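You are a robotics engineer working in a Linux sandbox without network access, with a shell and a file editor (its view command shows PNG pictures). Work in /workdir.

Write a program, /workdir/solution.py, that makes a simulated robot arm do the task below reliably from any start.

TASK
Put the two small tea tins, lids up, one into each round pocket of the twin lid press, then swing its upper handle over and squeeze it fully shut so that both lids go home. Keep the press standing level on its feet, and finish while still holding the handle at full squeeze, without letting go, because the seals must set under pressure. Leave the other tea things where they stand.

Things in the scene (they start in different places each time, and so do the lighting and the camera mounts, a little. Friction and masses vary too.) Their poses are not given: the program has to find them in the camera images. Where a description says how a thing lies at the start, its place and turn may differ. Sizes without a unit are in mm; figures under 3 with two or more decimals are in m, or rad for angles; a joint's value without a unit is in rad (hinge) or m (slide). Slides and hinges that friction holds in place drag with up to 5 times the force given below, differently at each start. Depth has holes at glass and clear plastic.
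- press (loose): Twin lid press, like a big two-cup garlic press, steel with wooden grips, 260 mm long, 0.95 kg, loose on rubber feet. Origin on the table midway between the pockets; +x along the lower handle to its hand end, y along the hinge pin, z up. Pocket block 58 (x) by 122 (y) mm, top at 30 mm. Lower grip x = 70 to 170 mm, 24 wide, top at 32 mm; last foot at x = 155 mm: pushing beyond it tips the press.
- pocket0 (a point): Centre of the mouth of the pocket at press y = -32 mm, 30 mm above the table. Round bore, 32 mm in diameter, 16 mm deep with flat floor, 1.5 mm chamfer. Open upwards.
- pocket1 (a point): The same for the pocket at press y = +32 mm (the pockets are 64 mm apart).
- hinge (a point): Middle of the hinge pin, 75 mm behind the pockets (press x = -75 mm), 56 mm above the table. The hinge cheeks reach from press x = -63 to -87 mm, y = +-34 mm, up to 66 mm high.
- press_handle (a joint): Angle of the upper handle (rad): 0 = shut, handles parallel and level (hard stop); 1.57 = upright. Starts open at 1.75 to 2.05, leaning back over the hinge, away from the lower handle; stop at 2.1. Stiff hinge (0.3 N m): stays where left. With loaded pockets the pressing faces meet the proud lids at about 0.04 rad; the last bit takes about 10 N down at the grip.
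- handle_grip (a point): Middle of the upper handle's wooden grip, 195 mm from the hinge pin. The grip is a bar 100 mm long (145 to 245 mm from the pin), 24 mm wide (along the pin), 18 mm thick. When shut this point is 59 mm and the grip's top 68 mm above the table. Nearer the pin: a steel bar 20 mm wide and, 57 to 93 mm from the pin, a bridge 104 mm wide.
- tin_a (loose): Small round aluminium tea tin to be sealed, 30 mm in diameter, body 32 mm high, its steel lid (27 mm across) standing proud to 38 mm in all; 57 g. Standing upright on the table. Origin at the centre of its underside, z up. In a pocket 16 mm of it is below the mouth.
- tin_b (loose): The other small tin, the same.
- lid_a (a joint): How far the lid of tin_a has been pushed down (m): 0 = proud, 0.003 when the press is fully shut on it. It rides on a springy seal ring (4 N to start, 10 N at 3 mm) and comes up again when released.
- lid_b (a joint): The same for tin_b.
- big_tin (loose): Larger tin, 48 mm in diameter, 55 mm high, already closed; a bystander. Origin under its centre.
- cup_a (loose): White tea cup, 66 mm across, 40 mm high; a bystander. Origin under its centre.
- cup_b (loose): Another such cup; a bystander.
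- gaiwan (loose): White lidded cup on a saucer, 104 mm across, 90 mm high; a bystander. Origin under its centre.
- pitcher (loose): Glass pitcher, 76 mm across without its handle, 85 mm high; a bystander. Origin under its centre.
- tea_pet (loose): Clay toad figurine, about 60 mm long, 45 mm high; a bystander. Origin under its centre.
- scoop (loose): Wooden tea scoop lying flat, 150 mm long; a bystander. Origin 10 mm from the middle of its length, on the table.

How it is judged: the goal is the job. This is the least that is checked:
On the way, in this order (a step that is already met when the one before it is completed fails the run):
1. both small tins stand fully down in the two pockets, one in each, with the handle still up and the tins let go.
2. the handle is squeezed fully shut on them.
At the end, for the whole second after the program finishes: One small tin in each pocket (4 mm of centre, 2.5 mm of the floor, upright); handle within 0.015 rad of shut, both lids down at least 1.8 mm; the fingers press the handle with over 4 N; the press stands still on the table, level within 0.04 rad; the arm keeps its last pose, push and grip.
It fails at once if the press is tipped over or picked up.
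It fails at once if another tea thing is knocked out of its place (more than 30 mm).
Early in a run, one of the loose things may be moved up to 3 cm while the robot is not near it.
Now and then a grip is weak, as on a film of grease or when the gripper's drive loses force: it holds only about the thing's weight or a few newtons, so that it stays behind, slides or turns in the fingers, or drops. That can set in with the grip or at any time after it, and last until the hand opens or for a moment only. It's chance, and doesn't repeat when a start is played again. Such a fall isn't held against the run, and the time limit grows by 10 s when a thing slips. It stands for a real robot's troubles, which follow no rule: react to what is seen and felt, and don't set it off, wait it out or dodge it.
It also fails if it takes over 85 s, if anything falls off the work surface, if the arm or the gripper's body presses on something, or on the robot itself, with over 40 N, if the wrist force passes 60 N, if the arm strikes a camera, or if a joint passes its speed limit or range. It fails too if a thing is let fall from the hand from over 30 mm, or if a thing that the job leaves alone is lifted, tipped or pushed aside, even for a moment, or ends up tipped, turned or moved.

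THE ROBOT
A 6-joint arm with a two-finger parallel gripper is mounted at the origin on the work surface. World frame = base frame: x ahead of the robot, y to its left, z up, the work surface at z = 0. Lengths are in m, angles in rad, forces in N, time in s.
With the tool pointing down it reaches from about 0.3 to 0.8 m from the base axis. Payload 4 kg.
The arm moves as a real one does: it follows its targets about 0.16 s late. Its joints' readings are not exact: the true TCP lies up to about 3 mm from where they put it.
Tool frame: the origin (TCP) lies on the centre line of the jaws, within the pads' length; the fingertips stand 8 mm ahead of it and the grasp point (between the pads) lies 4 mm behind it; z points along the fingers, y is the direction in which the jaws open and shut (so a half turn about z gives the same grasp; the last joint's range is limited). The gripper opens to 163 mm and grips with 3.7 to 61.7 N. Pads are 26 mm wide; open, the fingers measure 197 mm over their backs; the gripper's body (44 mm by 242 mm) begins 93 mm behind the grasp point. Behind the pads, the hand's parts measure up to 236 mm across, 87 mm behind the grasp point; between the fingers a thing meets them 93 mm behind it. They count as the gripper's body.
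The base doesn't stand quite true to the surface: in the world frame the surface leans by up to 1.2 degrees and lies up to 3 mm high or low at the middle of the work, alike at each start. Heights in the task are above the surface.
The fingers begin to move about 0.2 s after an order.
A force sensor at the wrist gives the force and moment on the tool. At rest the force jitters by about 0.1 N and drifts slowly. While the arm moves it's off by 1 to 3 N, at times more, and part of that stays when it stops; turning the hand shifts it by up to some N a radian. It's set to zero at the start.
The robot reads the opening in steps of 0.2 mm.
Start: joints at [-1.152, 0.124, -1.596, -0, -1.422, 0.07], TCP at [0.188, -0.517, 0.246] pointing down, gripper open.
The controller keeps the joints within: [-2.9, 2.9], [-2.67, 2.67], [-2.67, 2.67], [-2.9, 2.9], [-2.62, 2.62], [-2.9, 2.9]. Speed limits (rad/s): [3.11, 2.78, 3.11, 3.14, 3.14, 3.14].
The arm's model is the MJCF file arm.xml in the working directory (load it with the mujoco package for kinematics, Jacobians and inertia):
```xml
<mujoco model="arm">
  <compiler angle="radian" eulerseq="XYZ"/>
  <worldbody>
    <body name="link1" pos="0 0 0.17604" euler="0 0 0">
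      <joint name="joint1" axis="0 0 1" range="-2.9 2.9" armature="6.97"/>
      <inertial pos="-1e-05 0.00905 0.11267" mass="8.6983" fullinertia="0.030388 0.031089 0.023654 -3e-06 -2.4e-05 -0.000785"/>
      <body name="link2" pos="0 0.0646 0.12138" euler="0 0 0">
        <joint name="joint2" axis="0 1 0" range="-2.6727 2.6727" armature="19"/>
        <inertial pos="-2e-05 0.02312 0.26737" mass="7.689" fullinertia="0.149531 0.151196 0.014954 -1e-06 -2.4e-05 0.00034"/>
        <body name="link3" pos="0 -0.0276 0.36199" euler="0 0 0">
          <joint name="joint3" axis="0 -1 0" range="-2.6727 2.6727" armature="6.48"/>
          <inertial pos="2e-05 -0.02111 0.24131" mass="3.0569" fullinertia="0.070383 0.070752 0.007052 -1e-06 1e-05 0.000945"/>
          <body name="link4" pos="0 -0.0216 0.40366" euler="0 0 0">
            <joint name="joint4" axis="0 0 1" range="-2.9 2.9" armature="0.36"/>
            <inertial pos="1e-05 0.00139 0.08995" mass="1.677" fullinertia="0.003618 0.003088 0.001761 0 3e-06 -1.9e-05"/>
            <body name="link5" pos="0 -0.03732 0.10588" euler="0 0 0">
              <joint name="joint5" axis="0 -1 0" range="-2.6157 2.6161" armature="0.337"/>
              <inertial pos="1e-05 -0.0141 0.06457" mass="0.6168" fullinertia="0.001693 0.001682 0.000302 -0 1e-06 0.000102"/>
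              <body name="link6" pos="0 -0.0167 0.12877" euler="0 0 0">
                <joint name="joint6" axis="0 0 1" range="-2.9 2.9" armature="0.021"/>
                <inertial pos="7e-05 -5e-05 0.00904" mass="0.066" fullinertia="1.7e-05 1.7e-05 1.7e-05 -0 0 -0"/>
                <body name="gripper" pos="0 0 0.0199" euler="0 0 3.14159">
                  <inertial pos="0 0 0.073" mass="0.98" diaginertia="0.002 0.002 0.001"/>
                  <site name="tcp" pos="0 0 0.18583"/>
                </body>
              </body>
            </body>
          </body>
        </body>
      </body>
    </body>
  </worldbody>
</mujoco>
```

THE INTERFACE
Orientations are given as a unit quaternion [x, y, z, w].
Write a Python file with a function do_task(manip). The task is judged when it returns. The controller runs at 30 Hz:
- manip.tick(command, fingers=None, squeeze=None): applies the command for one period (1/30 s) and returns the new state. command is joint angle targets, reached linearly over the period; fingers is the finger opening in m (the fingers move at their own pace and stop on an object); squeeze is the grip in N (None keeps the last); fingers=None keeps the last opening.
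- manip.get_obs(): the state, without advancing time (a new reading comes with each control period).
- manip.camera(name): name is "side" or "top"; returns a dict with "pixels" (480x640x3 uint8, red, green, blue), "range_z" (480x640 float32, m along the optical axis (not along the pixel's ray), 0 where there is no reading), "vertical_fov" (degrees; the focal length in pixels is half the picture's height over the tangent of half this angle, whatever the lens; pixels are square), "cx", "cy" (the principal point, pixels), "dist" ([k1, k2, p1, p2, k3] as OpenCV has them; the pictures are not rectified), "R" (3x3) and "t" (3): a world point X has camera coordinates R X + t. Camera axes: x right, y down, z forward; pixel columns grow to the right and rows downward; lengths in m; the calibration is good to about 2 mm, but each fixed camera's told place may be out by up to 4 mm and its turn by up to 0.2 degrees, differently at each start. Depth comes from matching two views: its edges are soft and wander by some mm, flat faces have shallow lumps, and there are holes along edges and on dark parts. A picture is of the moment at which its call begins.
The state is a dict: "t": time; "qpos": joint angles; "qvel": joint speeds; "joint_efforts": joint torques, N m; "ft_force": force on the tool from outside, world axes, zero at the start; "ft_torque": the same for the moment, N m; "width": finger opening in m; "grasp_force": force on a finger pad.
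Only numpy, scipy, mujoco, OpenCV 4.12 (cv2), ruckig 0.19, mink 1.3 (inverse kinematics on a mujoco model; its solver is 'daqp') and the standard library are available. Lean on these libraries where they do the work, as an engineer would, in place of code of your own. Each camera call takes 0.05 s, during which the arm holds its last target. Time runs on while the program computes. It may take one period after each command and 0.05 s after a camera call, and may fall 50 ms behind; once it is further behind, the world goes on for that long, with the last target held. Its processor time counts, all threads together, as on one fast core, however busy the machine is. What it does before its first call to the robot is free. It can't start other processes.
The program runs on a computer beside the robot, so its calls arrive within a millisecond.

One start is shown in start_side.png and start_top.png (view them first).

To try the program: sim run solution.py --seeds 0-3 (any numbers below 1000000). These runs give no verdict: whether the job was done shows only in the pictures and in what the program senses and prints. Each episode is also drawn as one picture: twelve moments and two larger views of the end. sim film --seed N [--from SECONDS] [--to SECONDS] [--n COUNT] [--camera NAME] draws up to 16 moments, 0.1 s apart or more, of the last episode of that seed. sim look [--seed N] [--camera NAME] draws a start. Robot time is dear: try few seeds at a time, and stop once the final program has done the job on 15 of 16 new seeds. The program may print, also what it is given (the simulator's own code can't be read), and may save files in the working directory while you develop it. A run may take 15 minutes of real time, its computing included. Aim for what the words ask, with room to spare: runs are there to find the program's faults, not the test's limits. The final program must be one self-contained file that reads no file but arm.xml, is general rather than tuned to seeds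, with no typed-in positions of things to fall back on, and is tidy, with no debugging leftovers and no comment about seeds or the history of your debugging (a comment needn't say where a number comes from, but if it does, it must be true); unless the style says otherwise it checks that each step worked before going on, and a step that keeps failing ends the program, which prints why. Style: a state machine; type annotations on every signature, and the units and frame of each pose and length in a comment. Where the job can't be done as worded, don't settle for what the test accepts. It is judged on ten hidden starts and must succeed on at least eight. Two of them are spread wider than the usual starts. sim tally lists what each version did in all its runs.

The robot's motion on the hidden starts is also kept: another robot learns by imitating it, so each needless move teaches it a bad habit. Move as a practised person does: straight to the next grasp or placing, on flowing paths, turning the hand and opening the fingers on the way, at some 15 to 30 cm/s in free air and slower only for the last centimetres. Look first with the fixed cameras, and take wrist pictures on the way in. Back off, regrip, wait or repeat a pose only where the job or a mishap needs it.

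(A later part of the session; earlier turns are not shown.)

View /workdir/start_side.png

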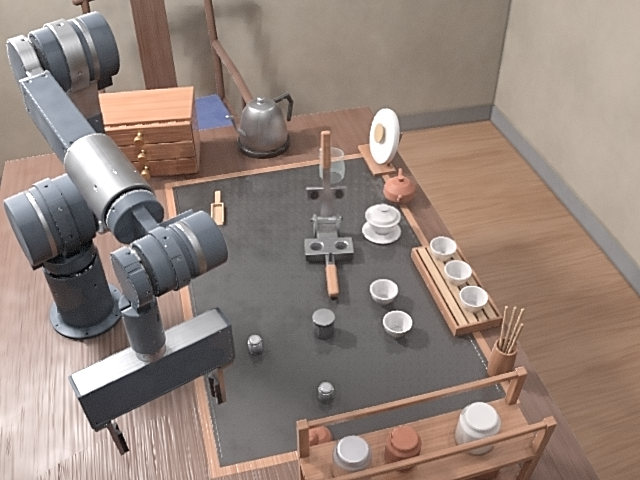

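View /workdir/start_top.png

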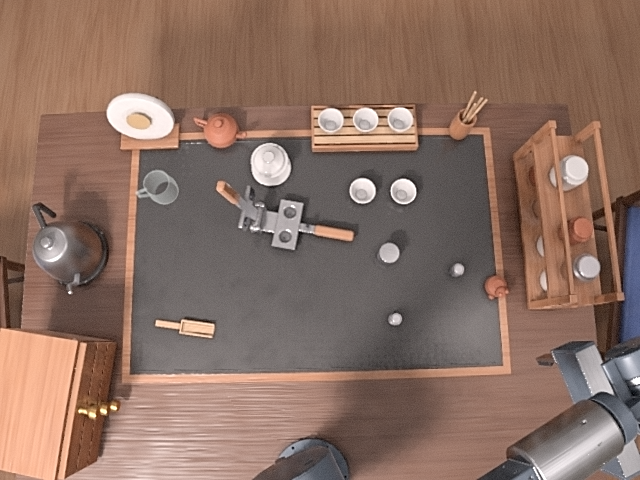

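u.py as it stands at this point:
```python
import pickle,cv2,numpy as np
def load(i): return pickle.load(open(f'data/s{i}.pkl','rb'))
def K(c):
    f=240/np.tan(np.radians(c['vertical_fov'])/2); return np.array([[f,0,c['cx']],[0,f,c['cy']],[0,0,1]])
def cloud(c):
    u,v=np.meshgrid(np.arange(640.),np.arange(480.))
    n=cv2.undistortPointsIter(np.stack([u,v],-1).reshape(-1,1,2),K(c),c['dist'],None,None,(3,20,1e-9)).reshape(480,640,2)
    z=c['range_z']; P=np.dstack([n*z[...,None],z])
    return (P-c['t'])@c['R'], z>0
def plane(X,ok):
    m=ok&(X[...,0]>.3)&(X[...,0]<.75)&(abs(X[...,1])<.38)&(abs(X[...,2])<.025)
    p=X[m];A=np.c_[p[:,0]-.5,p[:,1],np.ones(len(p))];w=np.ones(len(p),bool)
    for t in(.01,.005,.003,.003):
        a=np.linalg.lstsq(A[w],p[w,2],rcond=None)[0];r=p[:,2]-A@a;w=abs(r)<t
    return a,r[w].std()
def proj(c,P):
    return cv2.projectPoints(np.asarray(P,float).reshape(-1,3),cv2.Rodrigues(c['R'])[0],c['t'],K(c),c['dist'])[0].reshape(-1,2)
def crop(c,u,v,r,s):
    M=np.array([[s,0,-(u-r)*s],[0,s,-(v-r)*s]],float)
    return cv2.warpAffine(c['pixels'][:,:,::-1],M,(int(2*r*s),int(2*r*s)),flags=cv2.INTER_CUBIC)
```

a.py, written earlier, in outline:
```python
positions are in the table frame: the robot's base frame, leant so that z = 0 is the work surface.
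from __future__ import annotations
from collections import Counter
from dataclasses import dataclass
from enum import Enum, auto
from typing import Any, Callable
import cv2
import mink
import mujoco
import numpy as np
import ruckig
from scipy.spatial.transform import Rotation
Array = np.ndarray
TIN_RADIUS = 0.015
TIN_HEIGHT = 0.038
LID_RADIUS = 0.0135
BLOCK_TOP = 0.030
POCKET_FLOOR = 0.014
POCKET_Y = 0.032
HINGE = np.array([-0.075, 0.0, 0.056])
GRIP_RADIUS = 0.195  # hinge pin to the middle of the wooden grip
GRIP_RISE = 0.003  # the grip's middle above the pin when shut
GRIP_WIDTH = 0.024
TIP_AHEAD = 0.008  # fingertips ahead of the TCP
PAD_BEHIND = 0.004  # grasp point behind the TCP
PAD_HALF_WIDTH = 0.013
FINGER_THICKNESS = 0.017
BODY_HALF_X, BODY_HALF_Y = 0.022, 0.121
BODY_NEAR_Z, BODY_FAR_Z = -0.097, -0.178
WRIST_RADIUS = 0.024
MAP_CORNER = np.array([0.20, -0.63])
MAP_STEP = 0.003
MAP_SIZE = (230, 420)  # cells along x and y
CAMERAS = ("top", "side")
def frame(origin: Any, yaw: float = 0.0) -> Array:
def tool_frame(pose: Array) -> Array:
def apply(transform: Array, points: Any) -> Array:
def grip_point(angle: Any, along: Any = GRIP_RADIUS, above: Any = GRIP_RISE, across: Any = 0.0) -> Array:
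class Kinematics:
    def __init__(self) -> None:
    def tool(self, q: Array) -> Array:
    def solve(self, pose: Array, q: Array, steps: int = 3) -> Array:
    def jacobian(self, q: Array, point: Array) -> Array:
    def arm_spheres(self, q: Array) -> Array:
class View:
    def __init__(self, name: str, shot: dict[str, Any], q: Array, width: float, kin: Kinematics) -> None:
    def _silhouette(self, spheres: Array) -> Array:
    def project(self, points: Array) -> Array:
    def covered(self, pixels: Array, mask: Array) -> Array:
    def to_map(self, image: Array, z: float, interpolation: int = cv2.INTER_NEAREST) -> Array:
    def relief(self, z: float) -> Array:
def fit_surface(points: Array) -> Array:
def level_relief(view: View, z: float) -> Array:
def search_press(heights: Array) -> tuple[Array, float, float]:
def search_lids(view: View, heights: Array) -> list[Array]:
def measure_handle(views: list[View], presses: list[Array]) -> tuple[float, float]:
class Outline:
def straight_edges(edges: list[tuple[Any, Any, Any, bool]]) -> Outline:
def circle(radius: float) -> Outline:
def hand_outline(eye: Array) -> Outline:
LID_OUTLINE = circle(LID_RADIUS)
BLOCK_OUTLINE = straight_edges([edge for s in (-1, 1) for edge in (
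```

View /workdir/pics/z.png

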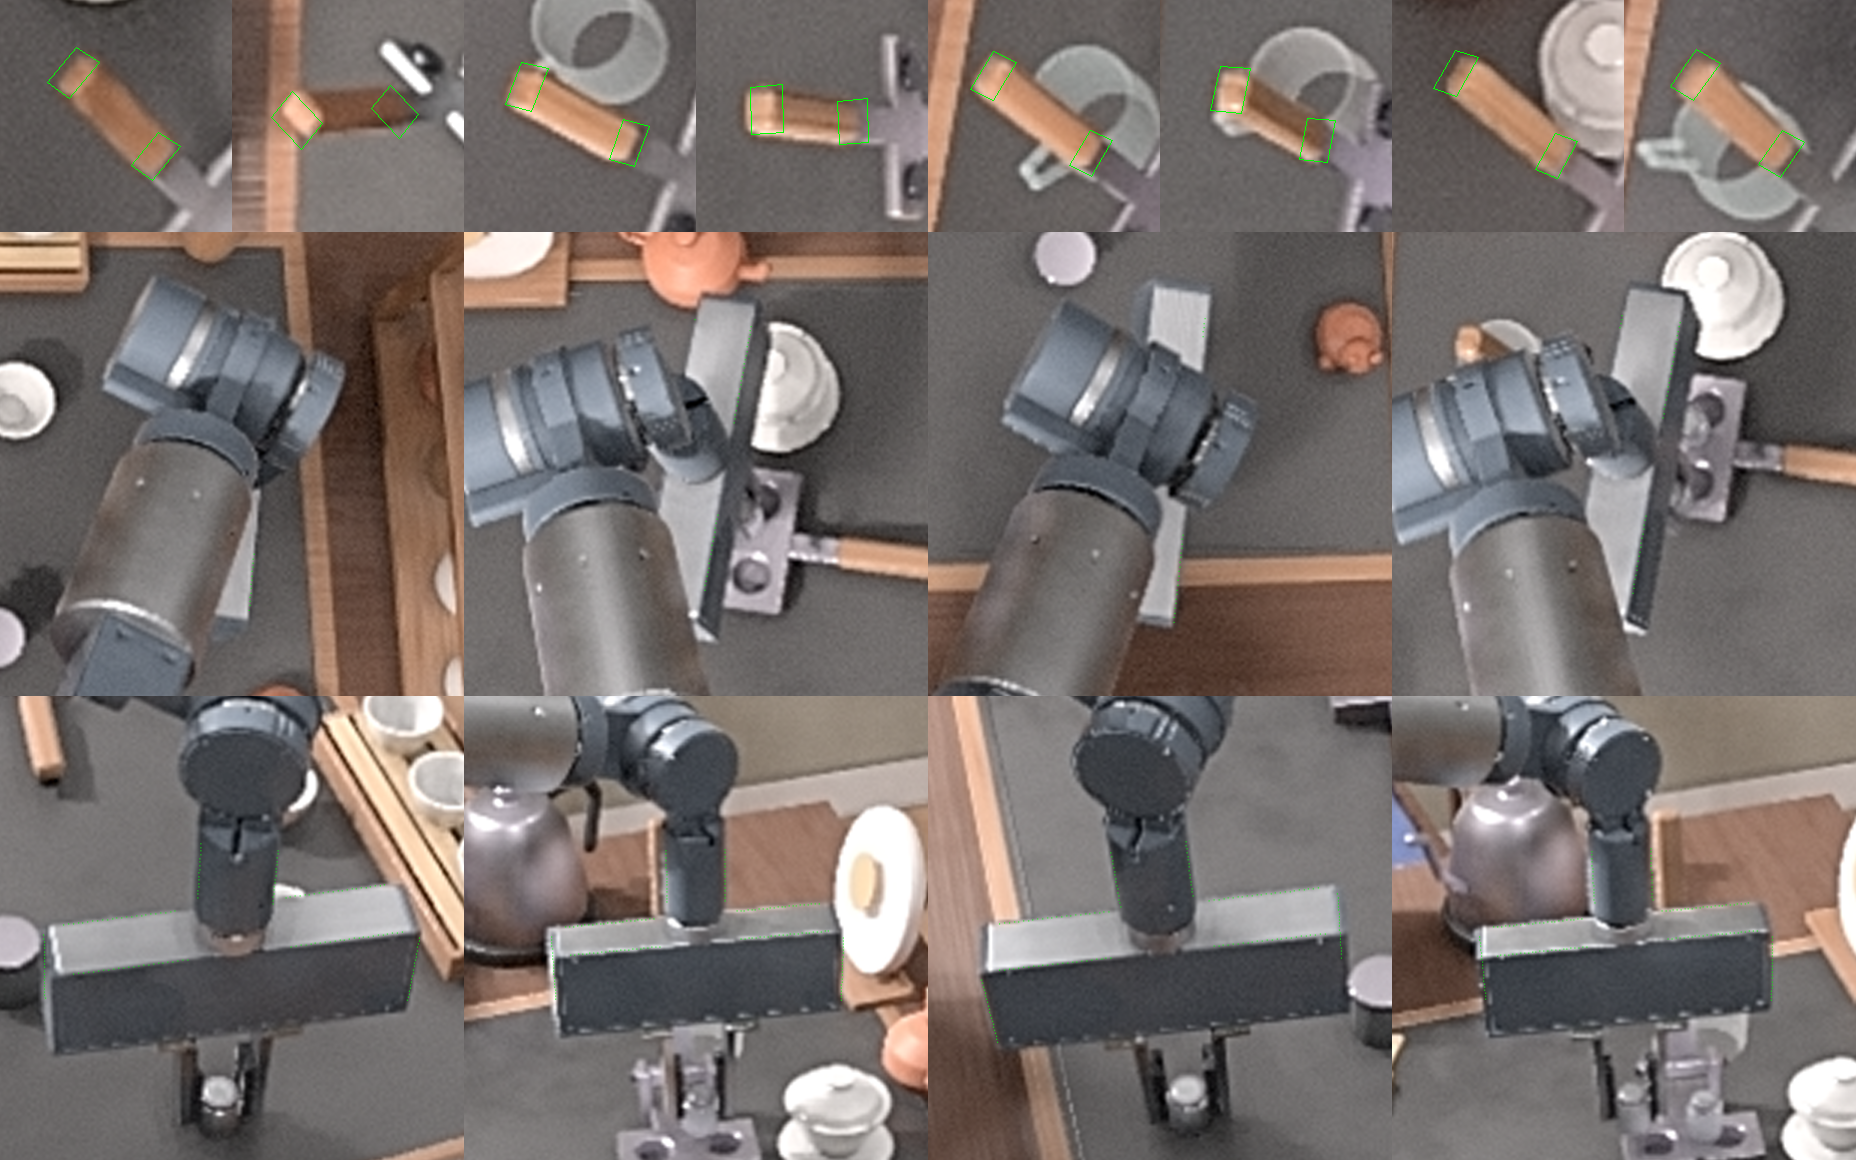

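```bash
cd /workdir; cat > v2.py <<'E'
from u import *
from a import *
np.set_printoptions(precision=1,suppress=True,linewidth=200)
W,*_=pickle.load(open('data/e1_60.pkl','rb'))
k=Kinematics();k.table=W
ims=[];RR=[]
for i in range(8):
    d=load(i);V=[View(c,d[c+'0'],d['obs']['qpos'],.163,k) for c in CAMERAS];v=V[0]
    H=level_relief(v,.034)[...,2];L=search_lids(v,H)[:2]
    for p in L:
        s=fit_outline(v,LID_OUTLINE,frame([*p,.038]),.005);c=s.point
        a0=np.arctan2(*(c-v.eye)[1::-1]);G=frame(c,a0)
        g=np.stack(np.meshgrid(np.arange(-115,115)*.00022,np.arange(-115,115)*.00022,[0]),-1)[:,:,0]
        im=cv2.remap(v.rgb[:,:,::-1],np.float32(v.project(apply(G,g))),None,cv2.INTER_CUBIC)
        cv2.circle(im,(115,115),int(.0135/.00022),(0,255,0));ims.append(im)
        an=np.radians(np.arange(0,360,30));r=np.arange(.008,.021,.0002)
        P=np.stack([np.cos(an)[:,None]*r,np.sin(an)[:,None]*r,np.zeros((12,len(r)))],-1)
        pr=cv2.remap(v.rgb.mean(2).astype('f4'),np.float32(v.project(apply(G,P))),None,cv2.INTER_CUBIC)
        e=r[5:-5][(pr[:,:-10]-pr[:,10:]).argmax(1)]*1e3;print(i,round(np.hypot(*(c-v.eye)[:2])/1.26,2),e)
cv2.imwrite('pics/z.png',np.vstack([np.hstack(ims[:8]),np.hstack(ims[8:])]))
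E
python v2.py
```

View /workdir/pics/z.png

```text
0 0.24 [13.6 14.  15.  16.6 14.2 17.8 13.8 18.  17.2 15.  13.6 13. ]
0 0.34 [13.  13.  13.  15.  14.4 19.  11.8 19.8 17.6 14.6 13.2 12.4]
1 0.29 [17.  16.4 15.  14.8 14.8 15.  15.4 15.  15.2 14.6 15.6 16.8]
1 0.25 [13.  14.4 13.8 14.6 17.  19.  18.2 14.  14.6 13.6 13.6 13.2]
2 0.34 [13.4 14.4 13.2 13.2 14.6 15.8 18.6 15.  16.2 14.2 14.  14.2]
2 0.33 [14.  14.4 15.  14.2 15.  13.  18.4 19.  15.  14.8 13.6 14.2]
3 0.31 [13.8 14.2 14.6 14.8 15.4 12.4 18.2 18.2 17.2 15.8 13.6 14.6]
3 0.3 [18.2 16.8 15.8 15.8 15.4 14.6 14.  15.  15.6 14.2 15.6 16.8]
4 0.27 [15.8 16.  16.4 14.6 14.8 14.6 15.2 15.  16.6 14.4 15.2 15. ]
4 0.3 [15.8 16.6 17.  14.4 15.2 13.4  9.  13.8 15.8 13.8 14.  14.8]
5 0.34 [17.8 17.2 15.6 14.4  9.2 15.  16.  14.8 14.8 13.8 15.6 17.4]
5 0.17 [13.2 13.4 14.  16.  14.2 16.2 11.6 15.2 14.2 15.4 13.  14. ]
6 0.31 [13.2 13.  14.  14.  14.  13.4 14.4 18.2 17.  15.4 14.4 13.2]
6 0.22 [14.6 14.4 14.6 14.4 17.4 15.2 15.  16.4 16.8 14.2 15.2 15. ]
7 0.2 [14.6 15.2 14.6 14.8 14.2 14.4 16.2 16.2 15.8 15.  14.6 14.4]
7 0.28 [12.6 12.6 13.6 14.8 15.8 18.  18.8 17.6 17.4 14.2 13.2 13. ]
```

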